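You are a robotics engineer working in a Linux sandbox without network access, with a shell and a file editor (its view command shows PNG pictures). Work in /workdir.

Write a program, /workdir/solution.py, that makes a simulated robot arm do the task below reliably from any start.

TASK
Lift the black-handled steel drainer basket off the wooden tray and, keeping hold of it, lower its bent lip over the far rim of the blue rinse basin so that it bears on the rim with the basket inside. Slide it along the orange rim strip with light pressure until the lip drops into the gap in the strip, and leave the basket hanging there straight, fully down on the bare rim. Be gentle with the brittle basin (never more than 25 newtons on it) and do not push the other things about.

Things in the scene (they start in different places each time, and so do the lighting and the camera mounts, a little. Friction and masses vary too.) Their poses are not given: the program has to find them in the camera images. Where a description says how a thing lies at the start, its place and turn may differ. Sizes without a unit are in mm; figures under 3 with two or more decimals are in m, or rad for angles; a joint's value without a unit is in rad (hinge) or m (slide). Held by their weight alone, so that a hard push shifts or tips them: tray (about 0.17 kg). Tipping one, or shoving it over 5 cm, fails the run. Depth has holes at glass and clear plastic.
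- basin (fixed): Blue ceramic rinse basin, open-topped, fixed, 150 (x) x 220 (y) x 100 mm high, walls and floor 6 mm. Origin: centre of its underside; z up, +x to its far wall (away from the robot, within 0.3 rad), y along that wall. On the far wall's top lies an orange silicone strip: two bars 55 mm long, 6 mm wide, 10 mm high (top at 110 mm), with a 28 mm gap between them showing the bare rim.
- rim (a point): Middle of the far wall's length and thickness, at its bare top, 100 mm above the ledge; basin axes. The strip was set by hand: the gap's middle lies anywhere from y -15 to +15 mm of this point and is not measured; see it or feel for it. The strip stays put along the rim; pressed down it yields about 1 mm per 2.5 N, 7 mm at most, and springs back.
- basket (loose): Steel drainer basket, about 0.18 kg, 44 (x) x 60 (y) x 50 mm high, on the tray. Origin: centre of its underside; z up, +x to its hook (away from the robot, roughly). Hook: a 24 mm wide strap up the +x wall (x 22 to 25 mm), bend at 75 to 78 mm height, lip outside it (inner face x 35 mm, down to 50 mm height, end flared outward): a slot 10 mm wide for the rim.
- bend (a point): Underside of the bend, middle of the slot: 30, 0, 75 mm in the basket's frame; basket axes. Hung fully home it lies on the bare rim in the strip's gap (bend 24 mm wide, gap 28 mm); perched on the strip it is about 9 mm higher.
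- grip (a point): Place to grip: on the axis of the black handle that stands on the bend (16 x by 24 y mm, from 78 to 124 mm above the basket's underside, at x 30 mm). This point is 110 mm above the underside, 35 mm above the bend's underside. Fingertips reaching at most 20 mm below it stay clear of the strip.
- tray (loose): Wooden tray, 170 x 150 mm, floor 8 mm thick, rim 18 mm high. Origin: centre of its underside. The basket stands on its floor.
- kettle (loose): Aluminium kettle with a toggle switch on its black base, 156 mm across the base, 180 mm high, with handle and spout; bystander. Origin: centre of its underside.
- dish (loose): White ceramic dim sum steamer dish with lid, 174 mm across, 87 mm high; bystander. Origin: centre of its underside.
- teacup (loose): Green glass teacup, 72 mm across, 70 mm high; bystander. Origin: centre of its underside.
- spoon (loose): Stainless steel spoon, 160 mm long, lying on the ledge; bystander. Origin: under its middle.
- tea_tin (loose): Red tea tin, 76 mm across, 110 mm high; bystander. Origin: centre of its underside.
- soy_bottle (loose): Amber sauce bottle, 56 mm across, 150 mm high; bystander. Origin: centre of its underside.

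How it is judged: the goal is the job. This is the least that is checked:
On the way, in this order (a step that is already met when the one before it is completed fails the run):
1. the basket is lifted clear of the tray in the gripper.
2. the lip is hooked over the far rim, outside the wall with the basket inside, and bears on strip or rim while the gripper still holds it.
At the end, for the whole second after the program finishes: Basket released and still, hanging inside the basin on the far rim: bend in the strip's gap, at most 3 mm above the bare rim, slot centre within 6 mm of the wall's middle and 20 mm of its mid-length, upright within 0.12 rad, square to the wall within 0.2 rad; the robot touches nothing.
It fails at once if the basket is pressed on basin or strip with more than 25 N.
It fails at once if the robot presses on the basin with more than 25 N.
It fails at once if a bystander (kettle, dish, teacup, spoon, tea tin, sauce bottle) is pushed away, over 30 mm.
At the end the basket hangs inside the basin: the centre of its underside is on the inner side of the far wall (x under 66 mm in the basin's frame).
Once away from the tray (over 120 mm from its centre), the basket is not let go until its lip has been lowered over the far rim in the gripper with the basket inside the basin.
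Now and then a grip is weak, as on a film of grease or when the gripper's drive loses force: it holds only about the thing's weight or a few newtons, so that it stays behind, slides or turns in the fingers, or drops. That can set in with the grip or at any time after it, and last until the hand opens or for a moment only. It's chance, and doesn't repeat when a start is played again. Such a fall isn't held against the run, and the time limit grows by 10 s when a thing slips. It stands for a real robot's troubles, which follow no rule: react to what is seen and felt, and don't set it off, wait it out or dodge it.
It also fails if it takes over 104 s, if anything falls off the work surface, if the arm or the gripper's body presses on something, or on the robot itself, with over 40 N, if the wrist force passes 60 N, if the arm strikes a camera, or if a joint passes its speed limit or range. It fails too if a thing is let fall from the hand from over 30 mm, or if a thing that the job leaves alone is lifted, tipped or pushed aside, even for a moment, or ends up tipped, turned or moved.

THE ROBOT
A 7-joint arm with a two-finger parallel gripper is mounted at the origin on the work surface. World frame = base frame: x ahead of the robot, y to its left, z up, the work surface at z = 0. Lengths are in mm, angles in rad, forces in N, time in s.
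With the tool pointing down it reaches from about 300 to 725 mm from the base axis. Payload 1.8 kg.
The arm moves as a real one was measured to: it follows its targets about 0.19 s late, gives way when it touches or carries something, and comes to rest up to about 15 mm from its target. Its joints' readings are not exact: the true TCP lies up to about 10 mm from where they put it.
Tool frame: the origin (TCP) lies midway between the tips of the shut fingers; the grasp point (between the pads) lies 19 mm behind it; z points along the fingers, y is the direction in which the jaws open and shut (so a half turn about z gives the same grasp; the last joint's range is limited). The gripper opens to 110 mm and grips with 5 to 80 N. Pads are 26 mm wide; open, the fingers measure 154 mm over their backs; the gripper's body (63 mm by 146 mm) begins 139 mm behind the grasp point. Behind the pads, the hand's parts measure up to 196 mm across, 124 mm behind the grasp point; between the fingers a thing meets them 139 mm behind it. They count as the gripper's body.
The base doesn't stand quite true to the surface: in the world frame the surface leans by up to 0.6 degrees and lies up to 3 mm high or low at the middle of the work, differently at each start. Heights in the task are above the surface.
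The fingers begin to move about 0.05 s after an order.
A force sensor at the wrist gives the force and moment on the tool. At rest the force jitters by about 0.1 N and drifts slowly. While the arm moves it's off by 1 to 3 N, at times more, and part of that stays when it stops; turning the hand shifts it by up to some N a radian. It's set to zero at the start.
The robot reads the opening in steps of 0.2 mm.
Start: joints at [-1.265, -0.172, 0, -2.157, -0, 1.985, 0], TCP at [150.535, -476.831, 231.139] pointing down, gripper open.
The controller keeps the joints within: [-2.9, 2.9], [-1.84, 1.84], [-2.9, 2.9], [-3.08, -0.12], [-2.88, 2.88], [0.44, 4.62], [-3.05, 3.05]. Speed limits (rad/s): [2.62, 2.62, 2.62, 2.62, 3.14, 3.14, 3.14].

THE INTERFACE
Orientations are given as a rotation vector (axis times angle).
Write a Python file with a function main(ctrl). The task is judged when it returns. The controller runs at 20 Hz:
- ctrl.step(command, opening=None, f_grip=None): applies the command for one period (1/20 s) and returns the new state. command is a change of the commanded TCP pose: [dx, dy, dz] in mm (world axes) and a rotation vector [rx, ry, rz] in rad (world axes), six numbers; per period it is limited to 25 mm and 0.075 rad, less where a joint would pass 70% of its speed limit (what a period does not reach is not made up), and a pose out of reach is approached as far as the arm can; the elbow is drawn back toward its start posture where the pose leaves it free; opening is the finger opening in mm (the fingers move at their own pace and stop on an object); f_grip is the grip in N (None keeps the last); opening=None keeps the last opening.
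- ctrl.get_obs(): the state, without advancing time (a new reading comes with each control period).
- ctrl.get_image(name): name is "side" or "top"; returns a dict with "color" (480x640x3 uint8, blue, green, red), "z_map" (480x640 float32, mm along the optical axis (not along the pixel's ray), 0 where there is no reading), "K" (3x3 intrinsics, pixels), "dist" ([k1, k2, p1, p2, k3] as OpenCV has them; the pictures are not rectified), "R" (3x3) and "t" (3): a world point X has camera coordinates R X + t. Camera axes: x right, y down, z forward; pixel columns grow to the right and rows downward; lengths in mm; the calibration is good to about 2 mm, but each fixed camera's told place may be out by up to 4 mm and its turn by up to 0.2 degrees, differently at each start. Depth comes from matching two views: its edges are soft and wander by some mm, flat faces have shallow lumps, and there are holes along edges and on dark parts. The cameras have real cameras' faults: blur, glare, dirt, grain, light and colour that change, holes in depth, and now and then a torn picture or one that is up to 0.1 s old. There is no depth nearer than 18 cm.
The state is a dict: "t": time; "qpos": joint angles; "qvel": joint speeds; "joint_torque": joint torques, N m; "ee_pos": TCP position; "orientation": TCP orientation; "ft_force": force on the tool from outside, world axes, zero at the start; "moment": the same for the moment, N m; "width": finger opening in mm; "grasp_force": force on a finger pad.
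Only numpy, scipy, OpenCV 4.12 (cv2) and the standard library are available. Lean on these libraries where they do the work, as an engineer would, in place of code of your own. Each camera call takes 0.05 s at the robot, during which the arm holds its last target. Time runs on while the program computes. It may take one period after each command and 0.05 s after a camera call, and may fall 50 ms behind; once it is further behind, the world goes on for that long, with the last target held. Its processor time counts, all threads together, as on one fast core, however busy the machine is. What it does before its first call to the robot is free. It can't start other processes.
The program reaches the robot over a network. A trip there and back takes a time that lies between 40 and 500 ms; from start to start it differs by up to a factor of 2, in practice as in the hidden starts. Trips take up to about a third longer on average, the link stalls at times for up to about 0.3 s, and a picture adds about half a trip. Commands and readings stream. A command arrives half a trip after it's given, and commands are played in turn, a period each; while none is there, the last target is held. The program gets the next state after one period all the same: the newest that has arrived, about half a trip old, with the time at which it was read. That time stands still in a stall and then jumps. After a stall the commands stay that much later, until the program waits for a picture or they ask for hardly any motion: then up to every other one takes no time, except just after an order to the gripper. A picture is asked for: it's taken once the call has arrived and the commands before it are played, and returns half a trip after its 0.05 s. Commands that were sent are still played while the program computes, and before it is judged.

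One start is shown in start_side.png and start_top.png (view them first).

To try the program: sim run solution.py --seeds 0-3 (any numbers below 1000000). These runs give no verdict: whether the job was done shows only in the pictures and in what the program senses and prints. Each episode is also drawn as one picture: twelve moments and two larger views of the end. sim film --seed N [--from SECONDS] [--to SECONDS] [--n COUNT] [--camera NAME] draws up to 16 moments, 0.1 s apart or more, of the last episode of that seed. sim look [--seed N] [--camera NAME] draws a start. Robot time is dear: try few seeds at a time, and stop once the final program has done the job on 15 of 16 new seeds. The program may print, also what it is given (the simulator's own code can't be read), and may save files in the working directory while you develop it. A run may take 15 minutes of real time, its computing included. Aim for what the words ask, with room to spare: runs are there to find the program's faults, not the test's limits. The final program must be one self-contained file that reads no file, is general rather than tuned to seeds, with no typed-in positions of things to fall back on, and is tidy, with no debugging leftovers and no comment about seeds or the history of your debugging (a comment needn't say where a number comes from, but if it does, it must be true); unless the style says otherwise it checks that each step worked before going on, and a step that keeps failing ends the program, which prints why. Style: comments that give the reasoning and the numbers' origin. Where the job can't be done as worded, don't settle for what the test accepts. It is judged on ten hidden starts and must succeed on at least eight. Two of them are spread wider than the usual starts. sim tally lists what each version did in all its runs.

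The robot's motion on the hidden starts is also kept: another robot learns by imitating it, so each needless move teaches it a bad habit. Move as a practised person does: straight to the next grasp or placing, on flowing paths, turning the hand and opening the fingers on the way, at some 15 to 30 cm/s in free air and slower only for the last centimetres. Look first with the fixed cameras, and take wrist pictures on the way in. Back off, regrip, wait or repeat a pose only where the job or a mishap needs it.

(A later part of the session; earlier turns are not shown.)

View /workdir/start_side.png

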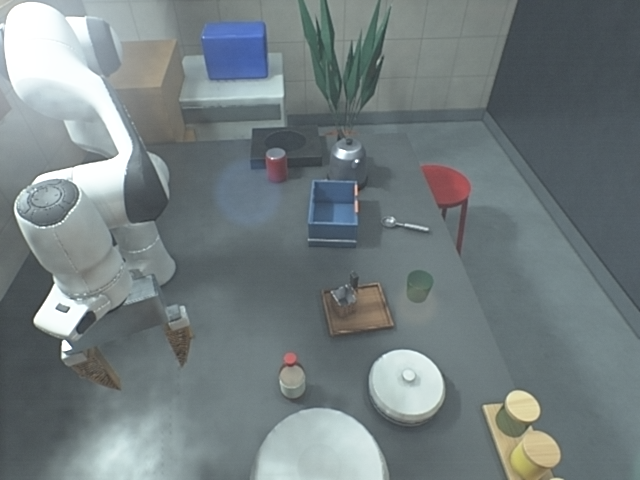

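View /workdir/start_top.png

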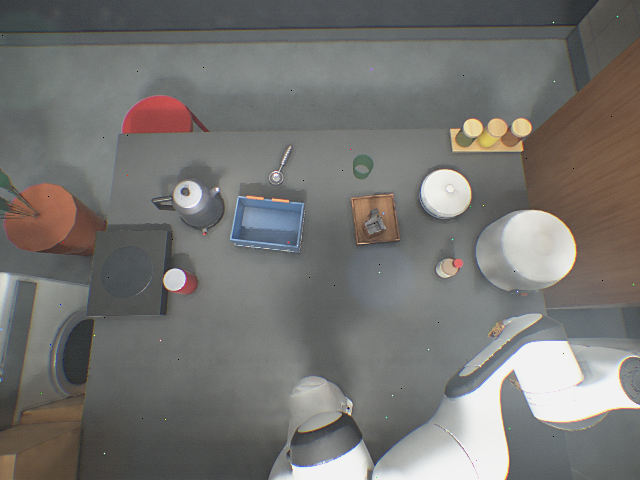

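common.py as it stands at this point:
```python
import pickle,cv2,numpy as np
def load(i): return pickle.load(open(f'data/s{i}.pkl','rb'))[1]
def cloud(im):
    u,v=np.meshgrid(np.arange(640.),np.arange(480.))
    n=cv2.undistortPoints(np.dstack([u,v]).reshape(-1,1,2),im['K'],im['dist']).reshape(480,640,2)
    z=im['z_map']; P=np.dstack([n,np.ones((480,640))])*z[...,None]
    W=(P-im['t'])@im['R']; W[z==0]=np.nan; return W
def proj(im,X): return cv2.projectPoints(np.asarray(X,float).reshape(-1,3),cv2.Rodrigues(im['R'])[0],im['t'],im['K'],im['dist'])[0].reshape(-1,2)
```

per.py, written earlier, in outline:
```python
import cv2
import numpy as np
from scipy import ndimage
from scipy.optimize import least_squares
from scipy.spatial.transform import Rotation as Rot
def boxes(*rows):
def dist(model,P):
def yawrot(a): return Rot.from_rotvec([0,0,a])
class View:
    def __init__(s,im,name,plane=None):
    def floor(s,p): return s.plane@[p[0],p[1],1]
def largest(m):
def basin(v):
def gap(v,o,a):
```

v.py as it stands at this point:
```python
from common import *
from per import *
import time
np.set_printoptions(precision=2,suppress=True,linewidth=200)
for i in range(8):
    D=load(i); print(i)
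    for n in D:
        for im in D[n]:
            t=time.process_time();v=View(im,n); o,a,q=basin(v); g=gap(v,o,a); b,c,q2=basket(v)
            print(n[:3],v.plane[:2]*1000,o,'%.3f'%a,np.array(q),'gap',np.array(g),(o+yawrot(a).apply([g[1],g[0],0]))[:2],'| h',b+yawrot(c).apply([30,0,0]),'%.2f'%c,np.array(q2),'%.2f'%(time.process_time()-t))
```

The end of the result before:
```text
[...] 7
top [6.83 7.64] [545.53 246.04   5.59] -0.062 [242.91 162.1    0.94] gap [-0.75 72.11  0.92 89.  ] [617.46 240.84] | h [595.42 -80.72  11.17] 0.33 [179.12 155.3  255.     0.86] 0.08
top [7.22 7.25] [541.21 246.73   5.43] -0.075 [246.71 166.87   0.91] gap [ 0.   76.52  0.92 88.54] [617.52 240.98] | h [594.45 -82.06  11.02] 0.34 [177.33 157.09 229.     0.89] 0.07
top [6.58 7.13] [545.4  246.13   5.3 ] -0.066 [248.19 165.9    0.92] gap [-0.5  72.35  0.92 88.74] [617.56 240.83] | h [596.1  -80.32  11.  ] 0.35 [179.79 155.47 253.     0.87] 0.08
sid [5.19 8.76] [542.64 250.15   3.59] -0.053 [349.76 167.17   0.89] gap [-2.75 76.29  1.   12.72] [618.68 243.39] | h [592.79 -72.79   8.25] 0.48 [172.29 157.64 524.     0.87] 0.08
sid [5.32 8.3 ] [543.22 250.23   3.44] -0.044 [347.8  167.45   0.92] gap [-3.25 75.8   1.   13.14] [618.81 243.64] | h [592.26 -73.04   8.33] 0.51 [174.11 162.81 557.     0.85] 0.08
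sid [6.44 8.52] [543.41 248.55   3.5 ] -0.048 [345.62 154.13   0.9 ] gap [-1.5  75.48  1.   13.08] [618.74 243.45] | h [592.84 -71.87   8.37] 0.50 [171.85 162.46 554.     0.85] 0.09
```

```bash
cd /workdir; cp per.py exp.py; cat >> exp.py <<'E'
import pickle
def main(ctrl):
    L=[];IM=[]
    v=View(ctrl.get_image('top'),'top'); o,a,_=basin(v); g=gap(v,o,a); b,c,_=basket(v)
    G=o+yawrot(a).apply([g[1],g[0],100]); H=b+yawrot(c).apply([30,0,88])
    print(G,a,H,c)
    s=ctrl.get_obs(); S=dict(p=s['ee_pos'].copy(),R=Rot.from_rotvec(s['orientation']),o=s)
    def hand(y): return yawrot(y-np.pi/2)*Rot.from_rotvec([np.pi,0,0])
    def step(p,R,tag,**k):
        S['o']=ctrl.step(np.r_[p-S['p'],(R*S['R'].inv()).as_rotvec()],**k); S['p']=p;S['R']=R; L.append((tag,p,R.as_rotvec(),S['o']))
    def move(p,R,T,tag,wait=0,stop=None,lin=False,**k):
        p0,R0=S['p'],S['R']; w=(R*R0.inv()).as_rotvec(); n=int(T*20); f0=S['o']['ft_force']
        for i in range(1,n+1):
            u=i/n; u=u if lin else u**3*(10-15*u+6*u*u); step(p0+u*(p-p0),Rot.from_rotvec(w*u)*R0,tag,**k); k={}
            if stop and stop(S['o']['ft_force']-f0): break
        for i in range(int(wait*20)): step(S['p'],S['R'],tag+'w')
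    def pic(): IM.append((ctrl.get_image('side'),S['o']))
    move(H+[0,0,80],hand(c),3,'go',1,opening=60); pic()
    move(H+(S['p']-S['o']['ee_pos'])*[1,1,0],hand(c),1,'down',.7)
    move(H+S['p']-S['o']['ee_pos'],hand(c),.3,'fix',.7);pic()
    move(S['p'],hand(c),1.2,'close',opening=0,f_grip=40);pic()
    off=S['o']['ee_pos']-H
    move(S['p']+[0,0,130],hand(c),1.2,'lift',1);pic()
    ex,ey=yawrot(a).apply([[1,0,0],[0,1,0]])
    move(G+off-25*ex+14*ey+[0,0,13+105],hand(a),2.5,'carry',.5)
    T=G+off-25*ex+14*ey+[0,0,13+50]
    move(T,hand(a),1,'dip',.7)
    move(T+S['p']-S['o']['ee_pos'],hand(a),.3,'fix',.7);pic()
    move(S['p']+45*ex,hand(a),3,'wall',1,lambda f:f@ex<-3,True);pic()
    move(S['p']-[0,0,55],hand(a),3.5,'lower',1,lambda f:f[2]>5,True);pic()
    move(S['p']-35*ey,hand(a),3,'slide',1,lambda f:f@ey>9,True);pic()
    pickle.dump((L,IM,G,a,H,c),open('data/exp.pkl','wb'))
E
sim run exp.py --seeds 0; cat > v.py <<'E'
from common import *
from per import *
np.set_printoptions(precision=1,suppress=True,linewidth=200,floatmode='fixed',sign=' ')
L,IM,G,a,H,c=pickle.load(open('data/exp.pkl','rb'))
for t,p,r,o in L[::4]: print(t,'%.2f'%o['t'],o['ee_pos'],o['ee_pos']-p,(1000*(Rot.from_rotvec(o['orientation'])*Rot.from_rotvec(r).inv()).as_rotvec()).astype(int),'F',o['ft_force'],(o['moment']*1000).astype(int),'%.1f %.0f'%(o['width'],o['grasp_force']))
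t=[]
for im,o in IM:
    u,v=proj(im,o['ee_pos'])[0]; U,V=int(u),int(v); x=cv2.resize(im['color'][V-40:V+40,U-40:U+40],None,fx=6,fy=6,interpolation=2); cv2.circle(x,(int((u-U+40.5)*6),int((v-V+40.5)*6)),3,(0,255,0),-1); t.append(x)
cv2.imwrite('pics/a.png',np.vstack([np.hstack(t[:4]),np.hstack(t[4:])]))
E
python3 v.py; ls pics
```

View /workdir/pics/a.png

```text
seed 0: ran (33.14 s, 0.05 s of it while the program computed)
  peaks (forces smoothed over 0.04 s; joint_speed as a share of its limit): {'wrist_N': 11.95, 'joint_speed': 0.42}
  printed:
    [ 583.06020609 -115.93256637  104.3452151 ] -0.18152059563612943 [538.61386865 295.00180291 102.64513896] 0.25363220753840565
seed 0 drawn, picture: /workdir/pics/film_9_0.png
1 run
go 0.36 [ 150.7 -477.1  231.5] [-0.0 -0.0  0.0] [ 0  0  0] F [ 0.0 -0.5  0.1] [-4  0 -2] 110.4 0
go 0.55 [ 150.7 -477.1  231.5] [-2.0 -3.9  0.2] [ 0  0  0] F [-0.1 -0.3 -0.1] [-4 -2  2] 110.4 0
go 0.76 [ 150.7 -477.1  231.5] [-10.3 -20.5   1.3] [ 0  0  1] F [-0.2 -0.0  0.1] [-2  8 -3] 63.2 0
go 0.94 [ 152.0 -476.2  231.0] [-26.4 -54.3   3.0] [ 0  0  6] F [-0.7 -1.0  0.1] [-50  43   0] 60.0 0
go 1.16 [ 160.5 -464.6  226.6] [-45.1 -96.9   2.0] [  9   6  18] F [-0.6 -1.1 -0.0] [-142   62    2] 60.0 0
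go 1.36 [ 179.0 -434.4  223.5] [ -62.9 -138.9    3.5] [ 13  16  26] F [-1.0  0.5 -1.0] [-175   63   15] 60.0 0
go 1.56 [ 211.7 -382.4  221.7] [ -73.4 -173.0    7.1] [ 13  17  33] F [-1.8 -0.4  0.3] [-167   51  -10] 60.0 0
go 1.76 [ 254.3 -308.0  218.6] [ -78.3 -192.9   10.0] [ 14  15  39] F [-0.8 -0.3 -1.0] [-148   -2   -3] 60.0 0
go 1.96 [ 299.6 -216.5  214.3] [ -81.2 -197.3   11.8] [ 11  15  43] F [ 1.3 -1.7 -0.1] [-46 -73  -5] 60.0 0
go 2.16 [ 340.5 -122.5  209.0] [ -86.0 -194.3   12.2] [-3 12 43] F [-0.8  0.4 -0.8] [  35 -113   -1] 60.0 0
go 2.35 [368.9 -37.5 201.6] [ -97.6 -189.0    9.9] [-19  14  37] F [-0.2  0.2 -1.0] [ 56 -14  -5] 60.0 0
go 2.56 [ 406.0   45.8  197.9] [ -92.5 -169.3   10.2] [-50  -4  29] F [-0.4 -0.0  0.6] [ 62 -15   0] 60.0 0
go 2.76 [ 442.2  125.1  193.7] [ -78.6 -134.5    8.8] [-51 -18  21] F [ 1.4  2.3 -1.8] [243 -26   0] 60.0 0
go 2.96 [ 472.1  184.7  192.1] [ -61.4 -100.1    8.8] [-60 -22  21] F [-0.2  0.9 -0.1] [235 -24  -4] 60.0 0
go 3.16 [ 500.2  233.6  193.2] [-37.9 -60.5  10.5] [-34 -30  19] F [-0.3  0.8 -0.5] [193 -27  -3] 60.0 0
gow 3.36 [ 519.0  265.3  187.0] [-19.6 -29.7   4.3] [  0 -20  12] F [ 0.3 -0.4 -0.4] [ 81 -60   5] 60.0 0
gow 3.55 [ 525.4  278.2  179.8] [-13.2 -16.8  -2.8] [15 -2  9] F [ 0.5 -0.0 -0.8] [ 74 -74  -1] 60.0 0
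gow 3.76 [ 528.6  279.9  177.8] [-10.1 -15.1  -4.8] [ 12   0   9] F [ 0.1  0.0 -0.1] [-11 -67  11] 60.0 0
gow 3.96 [ 531.1  279.3  177.1] [ -7.5 -15.7  -5.5] [ 4 -3  8] F [-0.1  0.2  0.0] [ 11 -49  19] 60.0 0
gow 4.15 [ 533.0  278.1  175.7] [ -5.6 -16.9  -6.9] [-2 -6  6] F [-0.1  0.2 -0.1] [ 25 -50   2] 60.0 0
down 4.72 [ 535.6  277.5  173.5] [ -3.0 -17.5  -9.1] [-12  -7  -3] F [-0.1  0.1 -0.1] [ 38 -48  -2] 60.0 0
down 4.92 [ 535.7  277.6  174.1] [ -3.3 -19.3  -0.3] [-12  -9  -3] F [-0.1 -0.0 -0.2] [ 42 -59   3] 60.0 0
down 5.13 [ 535.8  277.0  173.7] [ -4.5 -25.2  23.6] [-13  -8  -6] F [-0.4 -0.3 -0.2] [ 28 -64   1] 60.0 0
down 5.33 [ 535.0  276.9  171.2] [ -6.8 -31.8  49.7] [-19  -6  -6] F [ 0.3 -0.0 -0.0] [ 46 -81   2] 60.0 0
down 5.53 [ 532.8  281.4  155.1] [ -9.9 -31.0  50.3] [-19   0   1] F [-0.1 -0.5  1.4] [ 32 -68   3] 60.0 0
downw 5.72 [ 531.4  289.1  125.3] [-11.3 -23.7  22.7] [-10  10   9] F [ 0.8 -0.7  0.4] [ 51 -95   6] 60.0 0
downw 5.93 [ 531.6  293.5  104.0] [-11.2 -19.3   1.4] [-7 18 12] F [ 0.8  0.5 -0.6] [  70 -126    7] 60.0 0
downw 6.12 [ 532.7  293.3  100.1] [-10.1 -19.5  -2.5] [-11  16  13] F [ 0.0  0.4 -0.5] [  73 -130   -6] 60.0 0
downw 6.33 [ 533.8  292.3   99.0] [ -8.9 -20.6  -3.7] [-17  12  13] F [-0.2 -0.2  0.2] [ 72 -92   4] 60.0 0
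fix 6.52 [ 534.5  291.4   98.0] [-10.5 -22.9  -6.6] [-21   9  12] F [-0.2 -0.1 -0.2] [ 75 -97   0] 60.0 0
fixw 6.72 [ 534.6  291.5   97.0] [-12.7 -24.4  -9.5] [-22   9   8] F [ 0.4  0.1 -0.0] [ 87 -86  -9] 60.0 0
fixw 6.92 [ 536.0  292.3   97.8] [-11.3 -23.6  -8.7] [-22   7   5] F [-0.5  0.4 -0.1] [ 71 -72   0] 60.0 0
fixw 7.13 [ 539.3  294.5  100.8] [ -8.0 -21.4  -5.8] [-20   0   1] F [-0.3  0.3  0.0] [ 88 -74   0] 60.0 0
fixw 7.32 [ 539.6  294.7  100.8] [ -7.7 -21.2  -5.8] [-20   0  -1] F [ 0.2 -0.0 -0.4] [ 63 -56   8] 60.0 0
close 7.89 [ 539.6  294.8  100.1] [ -7.7 -21.0  -6.5] [-22   0  -8] F [ 0.6  0.1 -0.3] [ 73 -90   4] 60.0 0
close 8.09 [ 539.7  294.7  100.1] [ -7.6 -21.1  -6.5] [-22   0  -8] F [ 0.4  0.4 -0.2] [ 78 -74   9] 34.1 0
close 8.29 [ 539.9  294.5  100.0] [ -7.4 -21.3  -6.5] [-22   0  -9] F [ 0.3  0.1 -2.6] [ 125 -157    0] 14.1 40
close 8.49 [ 539.7  294.5   99.7] [ -7.6 -21.3  -6.9] [-23   1  -9] F [ 0.1 -0.3 -2.5] [ 65 -87   0] 14.1 40
close 8.69 [ 539.5  294.5   99.4] [ -7.8 -21.4  -7.2] [-23   2  -9] F [-0.1 -0.0 -1.5] [ 95 -91   6] 14.1 40
close 8.89 [ 539.6  294.5   99.3] [ -7.8 -21.3  -7.2] [-23   2  -9] F [-0.4 -0.2  0.2] [-5 41  0] 14.1 40
lift 9.45 [ 539.5  294.6   99.4] [ -7.8 -21.3  -9.3] [-23   2  -8] F [-0.2 -0.2 -0.1] [40 17 -4] 14.1 40
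lift 9.66 [ 539.5  294.5   99.4] [ -7.8 -21.3 -27.0] [-23   2  -9] F [-0.2 -0.4 -0.2] [48 12 -5] 14.1 40
lift 9.84 [ 539.7  294.7   99.6] [ -7.6 -21.2 -61.9] [-23   2  -9] F [ 0.0 -0.3 -2.4] [ 101 -117  -10] 14.1 40
lift 10.05 [ 542.8  296.2  109.5] [ -4.5 -19.7 -91.3] [-19  -3  -9] F [ 0.0  0.9 -4.3] [ 145 -164   -8] 14.1 40
lift 10.25 [ 544.5  296.3  142.4] [ -2.8 -19.5 -85.7] [-20  -4 -10] F [-1.2  0.4 -3.1] [  96 -144    0] 14.1 40
lift 10.45 [ 544.9  296.2  186.4] [ -2.4 -19.6 -50.1] [-20  -9 -12] F [-0.1  0.9 -2.6] [ 112 -118   18] 14.1 40
liftw 10.65 [ 544.2  296.0  218.7] [ -3.1 -19.9 -17.8] [-18 -13 -12] F [ 0.6 -0.5 -0.7] [ 94 -80  -4] 14.1 40
liftw 10.85 [ 544.1  296.1  228.5] [ -3.2 -19.8  -8.0] [-18 -14 -12] F [ 0.0  0.1 -2.0] [100 -89   0] 14.1 40
liftw 11.05 [ 543.5  295.5  228.3] [ -3.8 -20.3  -8.2] [-20 -12 -12] F [ 0.4  0.1 -2.7] [ 102 -102  -16] 14.1 40
liftw 11.25 [ 543.4  295.5  228.3] [ -3.9 -20.4  -8.3] [-20 -11 -11] F [ 0.2 -0.0 -2.9] [ 97 -80   2] 14.1 40
liftw 11.45 [ 543.4  295.5  228.2] [ -3.9 -20.4  -8.3] [-20 -11 -11] F [-0.1  0.1 -2.8] [110 -99  -1] 14.1 40
carry 12.03 [ 543.4  295.5  228.2] [ -3.9 -19.6  -8.3] [-20 -11 -11] F [ 0.0 -0.1 -3.0] [102 -97   3] 14.1 40
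carry 12.22 [ 543.4  295.5  228.2] [ -4.2 -11.3  -8.0] [-20 -11  -2] F [-0.1  0.3 -2.8] [115 -85  -9] 14.1 40
carry 12.43 [ 543.8  294.7  228.1] [-4.6  9.6 -7.1] [-20 -11  18] F [-0.1  0.7 -3.0] [141 -78  -3] 14.1 40
carry 12.62 [ 546.8  288.3  228.0] [-2.9 40.0 -5.7] [-21 -10  48] F [-0.3  0.8 -2.3] [188 -51   2] 14.1 40
carry 12.82 [ 551.3  269.3  226.2] [-0.2 70.8 -5.4] [-27  -4  79] F [ 0.3  1.1 -2.6] [ 278 -149   -9] 14.1 40
carry 13.02 [ 552.7  232.7  224.6] [-0.8 92.9 -4.5] [-33   7 104] F [ 1.2 -0.5 -3.3] [ 268 -174    1] 14.1 40
carry 13.21 [ 553.2  182.1  224.3] [ -2.5 104.2  -2.1] [-37  19 120] F [ 1.2 -0.1 -2.2] [ 191 -201    4] 14.1 40
carry 13.43 [ 553.9  117.9  222.9] [-3.9 98.7 -1.2] [-36  24 116] F [ 1.6  1.2 -1.4] [ 160 -252   -6] 14.1 40
carry 13.63 [ 553.4   52.2  220.2] [-6.1 82.8 -1.8] [-32  27 101] F [ 0.3 -0.2 -3.4] [  61 -266   -1] 14.1 40
carry 13.82 [552.3  -4.7 217.7] [-8.5 62.6 -2.6] [-28  29  80] F [ 0.2 -1.3 -2.9] [ -12 -266    2] 14.1 40
carry 14.03 [550.2 -54.2 216.6] [-11.4  34.8  -2.8] [-27  28  51] F [ 0.6 -1.8 -2.5] [ -72 -278    6] 14.1 40
carry 14.22 [547.0 -89.3 216.9] [-14.9   8.1  -2.2] [-25  26  23] F [ 2.0 -0.8 -2.6] [-100 -252   19] 14.1 40
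carryw 14.43 [ 544.6 -108.6  216.0] [-17.3 -10.5  -3.0] [-22  24   1] F [ 1.6 -1.4 -2.9] [ -82 -247   -5] 14.1 40
carryw 14.61 [ 543.8 -115.8  214.4] [-18.2 -17.7  -4.7] [-21  25  -7] F [ 2.0 -1.5 -2.5] [ -46 -277   14] 14.1 40
carryw 14.82 [ 543.8 -116.1  213.7] [-18.1 -18.0  -5.4] [-21  25  -8] F [ 1.9 -0.6 -2.5] [   4 -257   -2] 14.1 40
dip 15.03 [ 544.1 -115.0  213.6] [-17.8 -16.9  -4.0] [-20  25  -6] F [ 1.9 -0.9 -2.5] [  15 -262   -6] 14.1 40
dip 15.22 [ 544.1 -115.1  213.6] [-17.8 -16.9   7.5] [-20  25  -6] F [ 1.8 -0.8 -2.1] [   0 -267   15] 14.1 40
dip 15.43 [ 544.8 -115.3  212.8] [-17.1 -17.2  26.4] [-20  24  -6] F [ 1.8 -0.9 -2.2] [  29 -231    1] 14.1 40
dip 15.62 [ 548.0 -116.1  205.7] [-14.0 -17.9  36.0] [-22  22  -6] F [ 3.2 -0.6 -1.5] [  -8 -276    3] 14.1 40
dip 15.82 [ 549.5 -116.3  187.2] [-12.5 -18.2  23.1] [-22  23  -7] F [ 2.1 -1.0 -2.1] [ -18 -271    3] 14.1 40
dipw 16.02 [ 548.9 -116.4  166.7] [-13.0 -18.2   2.7] [-22  27  -7] F [ 2.3 -1.6 -2.9] [  -2 -287    1] 14.1 40
dipw 16.23 [ 548.6 -116.4  159.4] [-13.3 -18.3  -4.7] [-22  29  -7] F [ 2.2 -0.9 -3.0] [  -9 -280   -1] 14.1 40
dipw 16.40 [ 549.1 -116.4  159.4] [-12.9 -18.3  -4.7] [-21  28  -7] F [ 1.6 -1.1 -2.5] [ -11 -282   -9] 14.1 40
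fix 16.62 [ 549.2 -116.2  159.3] [-13.2 -18.8  -4.9] [-20  27  -7] F [ 1.9 -0.8 -2.5] [   9 -269   14] 14.1 40
fix 16.82 [ 549.2 -116.1  159.3] [-25.0 -35.5  -9.3] [-20  27  -7] F [ 2.0 -0.8 -2.4] [   9 -273   -9] 14.1 40
fixw 17.02 [ 549.4 -115.5  159.2] [-25.3 -35.6  -9.5] [-19  27  -6] F [ 1.6 -1.6 -2.1] [-110 -256   19] 14.1 40
fixw 17.23 [ 553.2 -104.9  160.7] [-21.5 -24.9  -8.1] [-17  23  10] F [ 2.1 -1.2 -2.9] [  39 -281    2] 14.1 40
fixw 17.43 [557.6 -96.5 163.3] [-17.1 -16.6  -5.5] [-17  17  20] F [ 1.9 -0.8 -2.8] [  60 -263   -9] 14.1 40
wall 18.02 [557.5 -97.6 163.2] [-18.0 -17.5  -5.6] [-16  17  18] F [ 1.8 -0.7 -2.3] [  -6 -233   14] 14.1 40
wall 18.23 [557.5 -97.5 163.2] [-20.9 -16.9  -5.6] [-16  17  18] F [ 1.7 -1.0 -2.5] [  -5 -241  -12] 14.1 40
wall 18.43 [558.0 -97.6 163.2] [-23.4 -16.4  -5.5] [-16  16  18] F [ 1.3 -0.8 -2.3] [ -14 -216   -4] 14.1 40
wall 18.63 [560.5 -98.0 163.4] [-23.8 -16.3  -5.4] [-17  15  18] F [ 1.6 -0.6 -3.0] [   1 -230   10] 14.1 40
wall 18.84 [564.1 -98.8 163.2] [-23.1 -16.5  -5.5] [-17  13  18] F [ 1.3 -0.5 -2.9] [   0 -222    1] 14.1 40
wall 19.03 [567.5 -99.4 163.0] [-22.7 -16.6  -5.8] [-18  11  18] F [ 1.7 -0.9 -2.6] [ -12 -228    9] 14.1 40
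wall 19.23 [ 571.0 -100.0  162.9] [-22.1 -16.7  -5.9] [-18   9  18] F [ 1.4 -0.2 -2.1] [   0 -217   11] 14.1 40
wall 19.43 [ 574.6 -100.7  162.8] [-21.5 -16.8  -6.0] [-19   7  17] F [ 1.6 -0.5 -2.3] [  -5 -220    9] 14.1 40
wall 19.64 [ 578.3 -101.4  162.6] [-20.7 -16.9  -6.1] [-19   5  17] F [ 1.7 -0.1 -2.1] [   7 -190   19] 14.1 40
wall 19.83 [ 581.8 -102.0  162.5] [-20.2 -17.0  -6.3] [-19   3  17] F [ 1.5 -0.8 -2.7] [   5 -195  -19] 14.1 40
wall 20.02 [ 585.2 -102.6  162.4] [-19.7 -17.1  -6.4] [-20   1  17] F [ 1.7 -0.7 -2.3] [  10 -195   -3] 14.1 40
wall 20.23 [ 588.9 -103.3  162.2] [-19.0 -17.2  -6.5] [-20   0  17] F [ 1.6 -1.0 -2.8] [  11 -192    3] 14.1 40
wall 20.43 [ 590.0 -103.5  161.8] [-20.8 -16.9  -6.9] [-20   3  17] F [ 1.1 -0.9 -2.2] [ 67 192 -31] 14.1 40
wall 20.63 [ 590.5 -103.7  161.6] [-23.3 -16.5  -7.2] [-19   9  17] F [ 0.4 -0.7 -2.4] [131 460 -54] 13.8 40
wall 20.84 [ 591.0 -103.8  161.5] [-25.8 -16.1  -7.3] [-18  14  17] F [-0.5 -0.5 -1.6] [177 743 -97] 13.8 40
wallw 21.04 [ 591.4 -103.9  161.3] [-27.5 -15.8  -7.5] [-17  20  16] F [-1.6 -0.2 -1.6] [ 216 1021 -110] 13.8 40
wallw 21.23 [ 591.8 -104.0  161.0] [-27.1 -15.9  -7.8] [-16  25  15] F [-1.8  0.1 -1.2] [ 268 1296 -159] 13.8 40
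wallw 21.43 [ 592.2 -104.1  160.7] [-26.8 -16.0  -8.0] [-15  29  14] F [-2.5  0.2 -1.3] [ 293 1415 -159] 13.8 40
wallw 21.63 [ 592.2 -104.1  160.5] [-26.7 -16.0  -8.2] [-15  31  14] F [-2.4  0.1 -1.6] [ 266 1426 -143] 13.8 40
wallw 21.83 [ 592.3 -104.1  160.6] [-26.7 -16.0  -8.2] [-14  31  14] F [-2.5  0.4 -1.4] [ 239 1405 -150] 13.8 40
lower 22.40 [ 592.3 -104.1  160.6] [-26.7 -16.0  -7.4] [-14  31  13] F [-2.6  0.3 -1.4] [ 249 1405 -151] 13.8 40
lower 22.60 [ 592.3 -104.1  160.6] [-26.7 -16.0  -4.2] [-14  31  13] F [-2.5  0.4 -1.5] [ 233 1409 -137] 13.8 40
lower 22.81 [ 592.2 -104.1  160.1] [-26.8 -16.0  -1.6] [-14  31  14] F [-1.8  0.1 -1.5] [ 183 1082 -121] 13.8 40
lower 23.00 [ 592.1 -103.9  158.3] [-26.8 -15.8  -0.3] [-13  34  14] F [-1.0 -0.6 -1.5] [117 714 -99] 13.8 40
lower 23.18 [ 592.3 -103.3  155.9] [-26.6 -15.2   0.5] [-12  37  15] F [-0.8 -0.2 -2.2] [136 538 -83] 13.8 40
lower 23.39 [ 592.3 -103.6  152.9] [-26.7 -15.5   0.7] [-12  40  14] F [-0.7  0.0 -1.9] [220 616 -84] 13.8 40
lower 23.60 [ 592.3 -103.5  150.2] [-26.6 -15.4   1.1] [-11  42  15] F [-0.4 -0.2 -1.7] [196 720 -92] 13.8 40
lower 23.80 [ 592.4 -103.5  147.5] [-26.6 -15.4   1.5] [-11  44  15] F [-0.9  0.0 -1.7] [ 219  852 -111] 13.8 40
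lower 24.00 [ 592.4 -103.4  144.7] [-26.6 -15.3   1.9] [-11  46  15] F [-1.8 -0.1 -1.7] [ 250  959 -107] 13.8 40
lower 24.06 [ 592.4 -103.4  143.9] [-26.6 -15.3   4.3] [-10  47  15] F [-1.5  0.0 -2.1] [ 257 1006 -125] 13.8 40
lower 24.40 [ 592.3 -103.4  139.4] [-26.6 -15.3   2.8] [-10  51  15] F [-1.9 -0.1 -1.4] [ 270 1098 -134] 13.8 40
lower 24.59 [ 592.3 -103.4  138.4] [-26.6 -15.3   5.0] [-10  51  14] F [-2.0  0.4 -0.6] [ 288 1173 -129] 13.8 40
lower 24.80 [ 592.3 -103.4  136.5] [-26.7 -15.3   6.3] [-9 53 14] F [-2.6  0.8 -1.1] [ 304 1252 -140] 13.8 40
lower 25.01 [ 592.2 -103.5  132.9] [-26.8 -15.4   5.8] [-9 53 14] F [-2.6 -0.3 -1.5] [ 260 1212 -142] 13.8 40
lower 25.20 [ 592.2 -103.6  129.2] [-26.7 -15.6   5.2] [-9 54 14] F [-2.2 -0.0 -1.6] [ 240 1228 -137] 13.8 40
lower 25.39 [ 592.2 -103.7  126.0] [-26.7 -15.6   5.2] [-9 54 14] F [-2.2 -0.1 -1.6] [ 215 1207 -154] 13.8 40
lower 25.60 [ 592.2 -103.6  123.4] [-26.7 -15.6   5.7] [-9 54 14] F [-2.6 -0.4  0.2] [ 235 1381 -136] 13.8 40
lower 25.80 [ 592.2 -103.6  123.0] [-26.7 -15.5   8.5] [-9 53 14] F [-3.3 -0.1  1.3] [ 276 1522 -119] 13.8 40
lowerw 25.99 [ 592.2 -103.6  122.3] [-26.8 -15.5   8.6] [-9 53 14] F [-3.4 -0.0  3.0] [ 320 1682 -126] 13.8 40
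lowerw 26.21 [ 592.2 -103.6  121.7] [-26.8 -15.5   7.9] [-9 52 14] F [-3.7 -0.1  4.5] [ 317 1861 -154] 13.8 40
lowerw 26.41 [ 592.1 -103.6  121.1] [-26.8 -15.5   7.4] [-9 51 14] F [-4.1  0.1  5.5] [ 339 1988 -150] 13.8 40
lowerw 26.59 [ 592.1 -103.6  121.1] [-26.8 -15.5   7.3] [-9 51 14] F [-4.3 -0.2  5.7] [ 336 2000 -158] 13.8 40
lowerw 26.80 [ 592.1 -103.6  121.1] [-26.8 -15.5   7.3] [-9 51 14] F [-4.2 -0.2  5.6] [ 337 2007 -148] 13.8 40
slide 27.52 [ 592.2 -103.6  121.1] [-26.5 -13.8   7.3] [-9 51 14] F [-4.1  0.2  5.8] [ 339 2006 -149] 13.8 40
slide 27.73 [ 592.1 -103.6  121.1] [-26.1 -11.5   7.3] [-9 51 14] F [-4.2  0.4  5.7] [ 437 1990 -146] 13.8 40
slide 27.93 [ 592.1 -103.7  121.1] [-25.7  -9.3   7.4] [-9 51 13] F [-4.1  1.1  5.7] [ 766 1924 -175] 13.8 40
slide 28.12 [ 592.1 -103.9  121.1] [-25.2  -7.2   7.3] [-8 51 12] F [-3.6  2.2  5.3] [ 972 1869 -175] 13.8 40
slide 28.33 [ 592.1 -104.2  121.0] [-24.8  -5.2   7.3] [-6 50 10] F [-3.5  2.7  5.3] [1184 1810 -157] 13.8 40
slide 28.42 [ 592.1 -104.4  121.0] [-24.5  -3.1   7.2] [-5 50  8] F [-3.9  2.9  5.6] [1249 1768 -139] 13.8 40
slide 28.73 [ 591.7 -106.5  120.8] [-24.4  -2.9   7.0] [-4 50  4] F [-3.4  3.1  5.3] [1305 1740 -129] 13.8 40
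slide 28.93 [ 591.6 -107.0  120.8] [-24.1  -1.1   7.0] [-4 50  3] F [-3.4  3.2  5.3] [1336 1744 -136] 13.8 40
slide 29.12 [ 591.5 -107.8  120.8] [-23.8   0.4   7.0] [-4 50  1] F [-3.0  3.1  5.2] [1323 1756 -146] 13.8 40
slide 29.32 [ 591.0 -110.2  120.7] [-23.8   0.2   7.0] [-4 50 -2] F [-3.1  2.5  5.5] [1279 1732 -141] 13.8 40
slide 29.53 [ 590.6 -112.6  120.7] [-23.8   0.1   6.9] [-4 50 -6] F [-3.6  3.4  4.4] [1276 1730 -134] 13.8 40
slide 29.73 [ 590.2 -114.7  120.6] [-23.8   0.4   6.9] [-4 49 -9] F [-3.2  2.9  4.6] [1210 1690 -127] 13.8 40
slide 29.92 [ 589.8 -116.9  120.5] [-23.8   0.5   6.7] [ -3  49 -11] F [-3.1  3.1  4.2] [1221 1657 -121] 13.8 40
slide 30.12 [ 588.7 -121.1  113.9] [-24.5  -1.5   0.2] [ -2  50 -13] F [-5.2  3.9  6.0] [1535 2194 -157] 13.8 40
slide 30.15 [ 588.7 -121.2  114.1] [-24.0   0.8   0.3] [ -2  50 -13] F [-5.3  3.5  4.1] [1525 2243 -145] 13.8 40
slidew 30.52 [ 588.7 -121.3  114.1] [-23.9   1.3   0.3] [ -2  50 -12] F [-4.7  4.5  5.3] [1734 2269 -183] 13.8 40
slidew 30.73 [ 588.7 -121.3  114.1] [-23.9   1.2   0.3] [  0  49 -11] F [-4.9  5.4  5.9] [1999 2352 -212] 13.8 40
slidew 30.93 [ 588.7 -121.4  114.1] [-24.0   1.1   0.3] [  2  49 -11] F [-5.2  6.1  6.9] [2279 2399 -234] 13.8 40
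slidew 31.12 [ 588.7 -121.4  114.1] [-24.0   1.1   0.3] [  3  49 -11] F [-5.3  6.0  6.8] [2250 2437 -202] 13.8 40
slidew 31.32 [ 588.7 -121.4  114.1] [-23.9   1.1   0.3] [  4  48 -11] F [-5.3  6.1  6.5] [2240 2427 -206] 13.8 40
a.png
all_side.png
all_top.png
b.png
c.png
film_9_0.png
```

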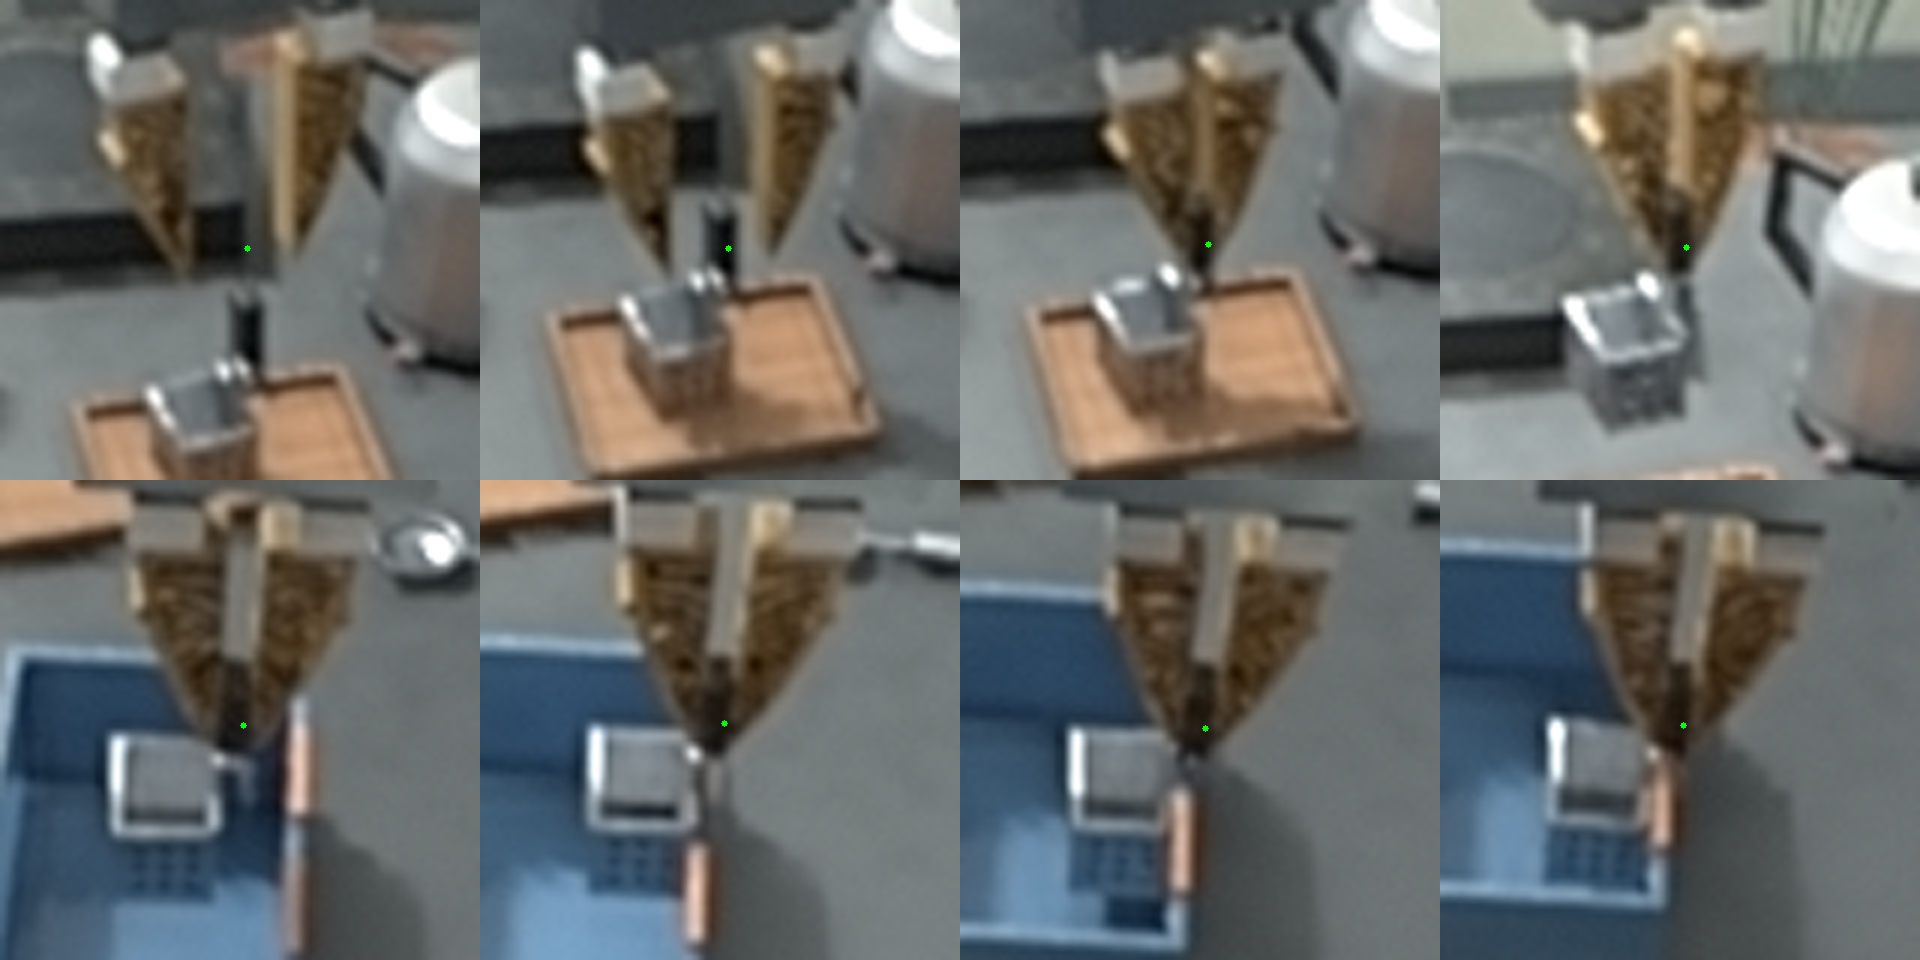

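View /workdir/pics/film_9_0.png

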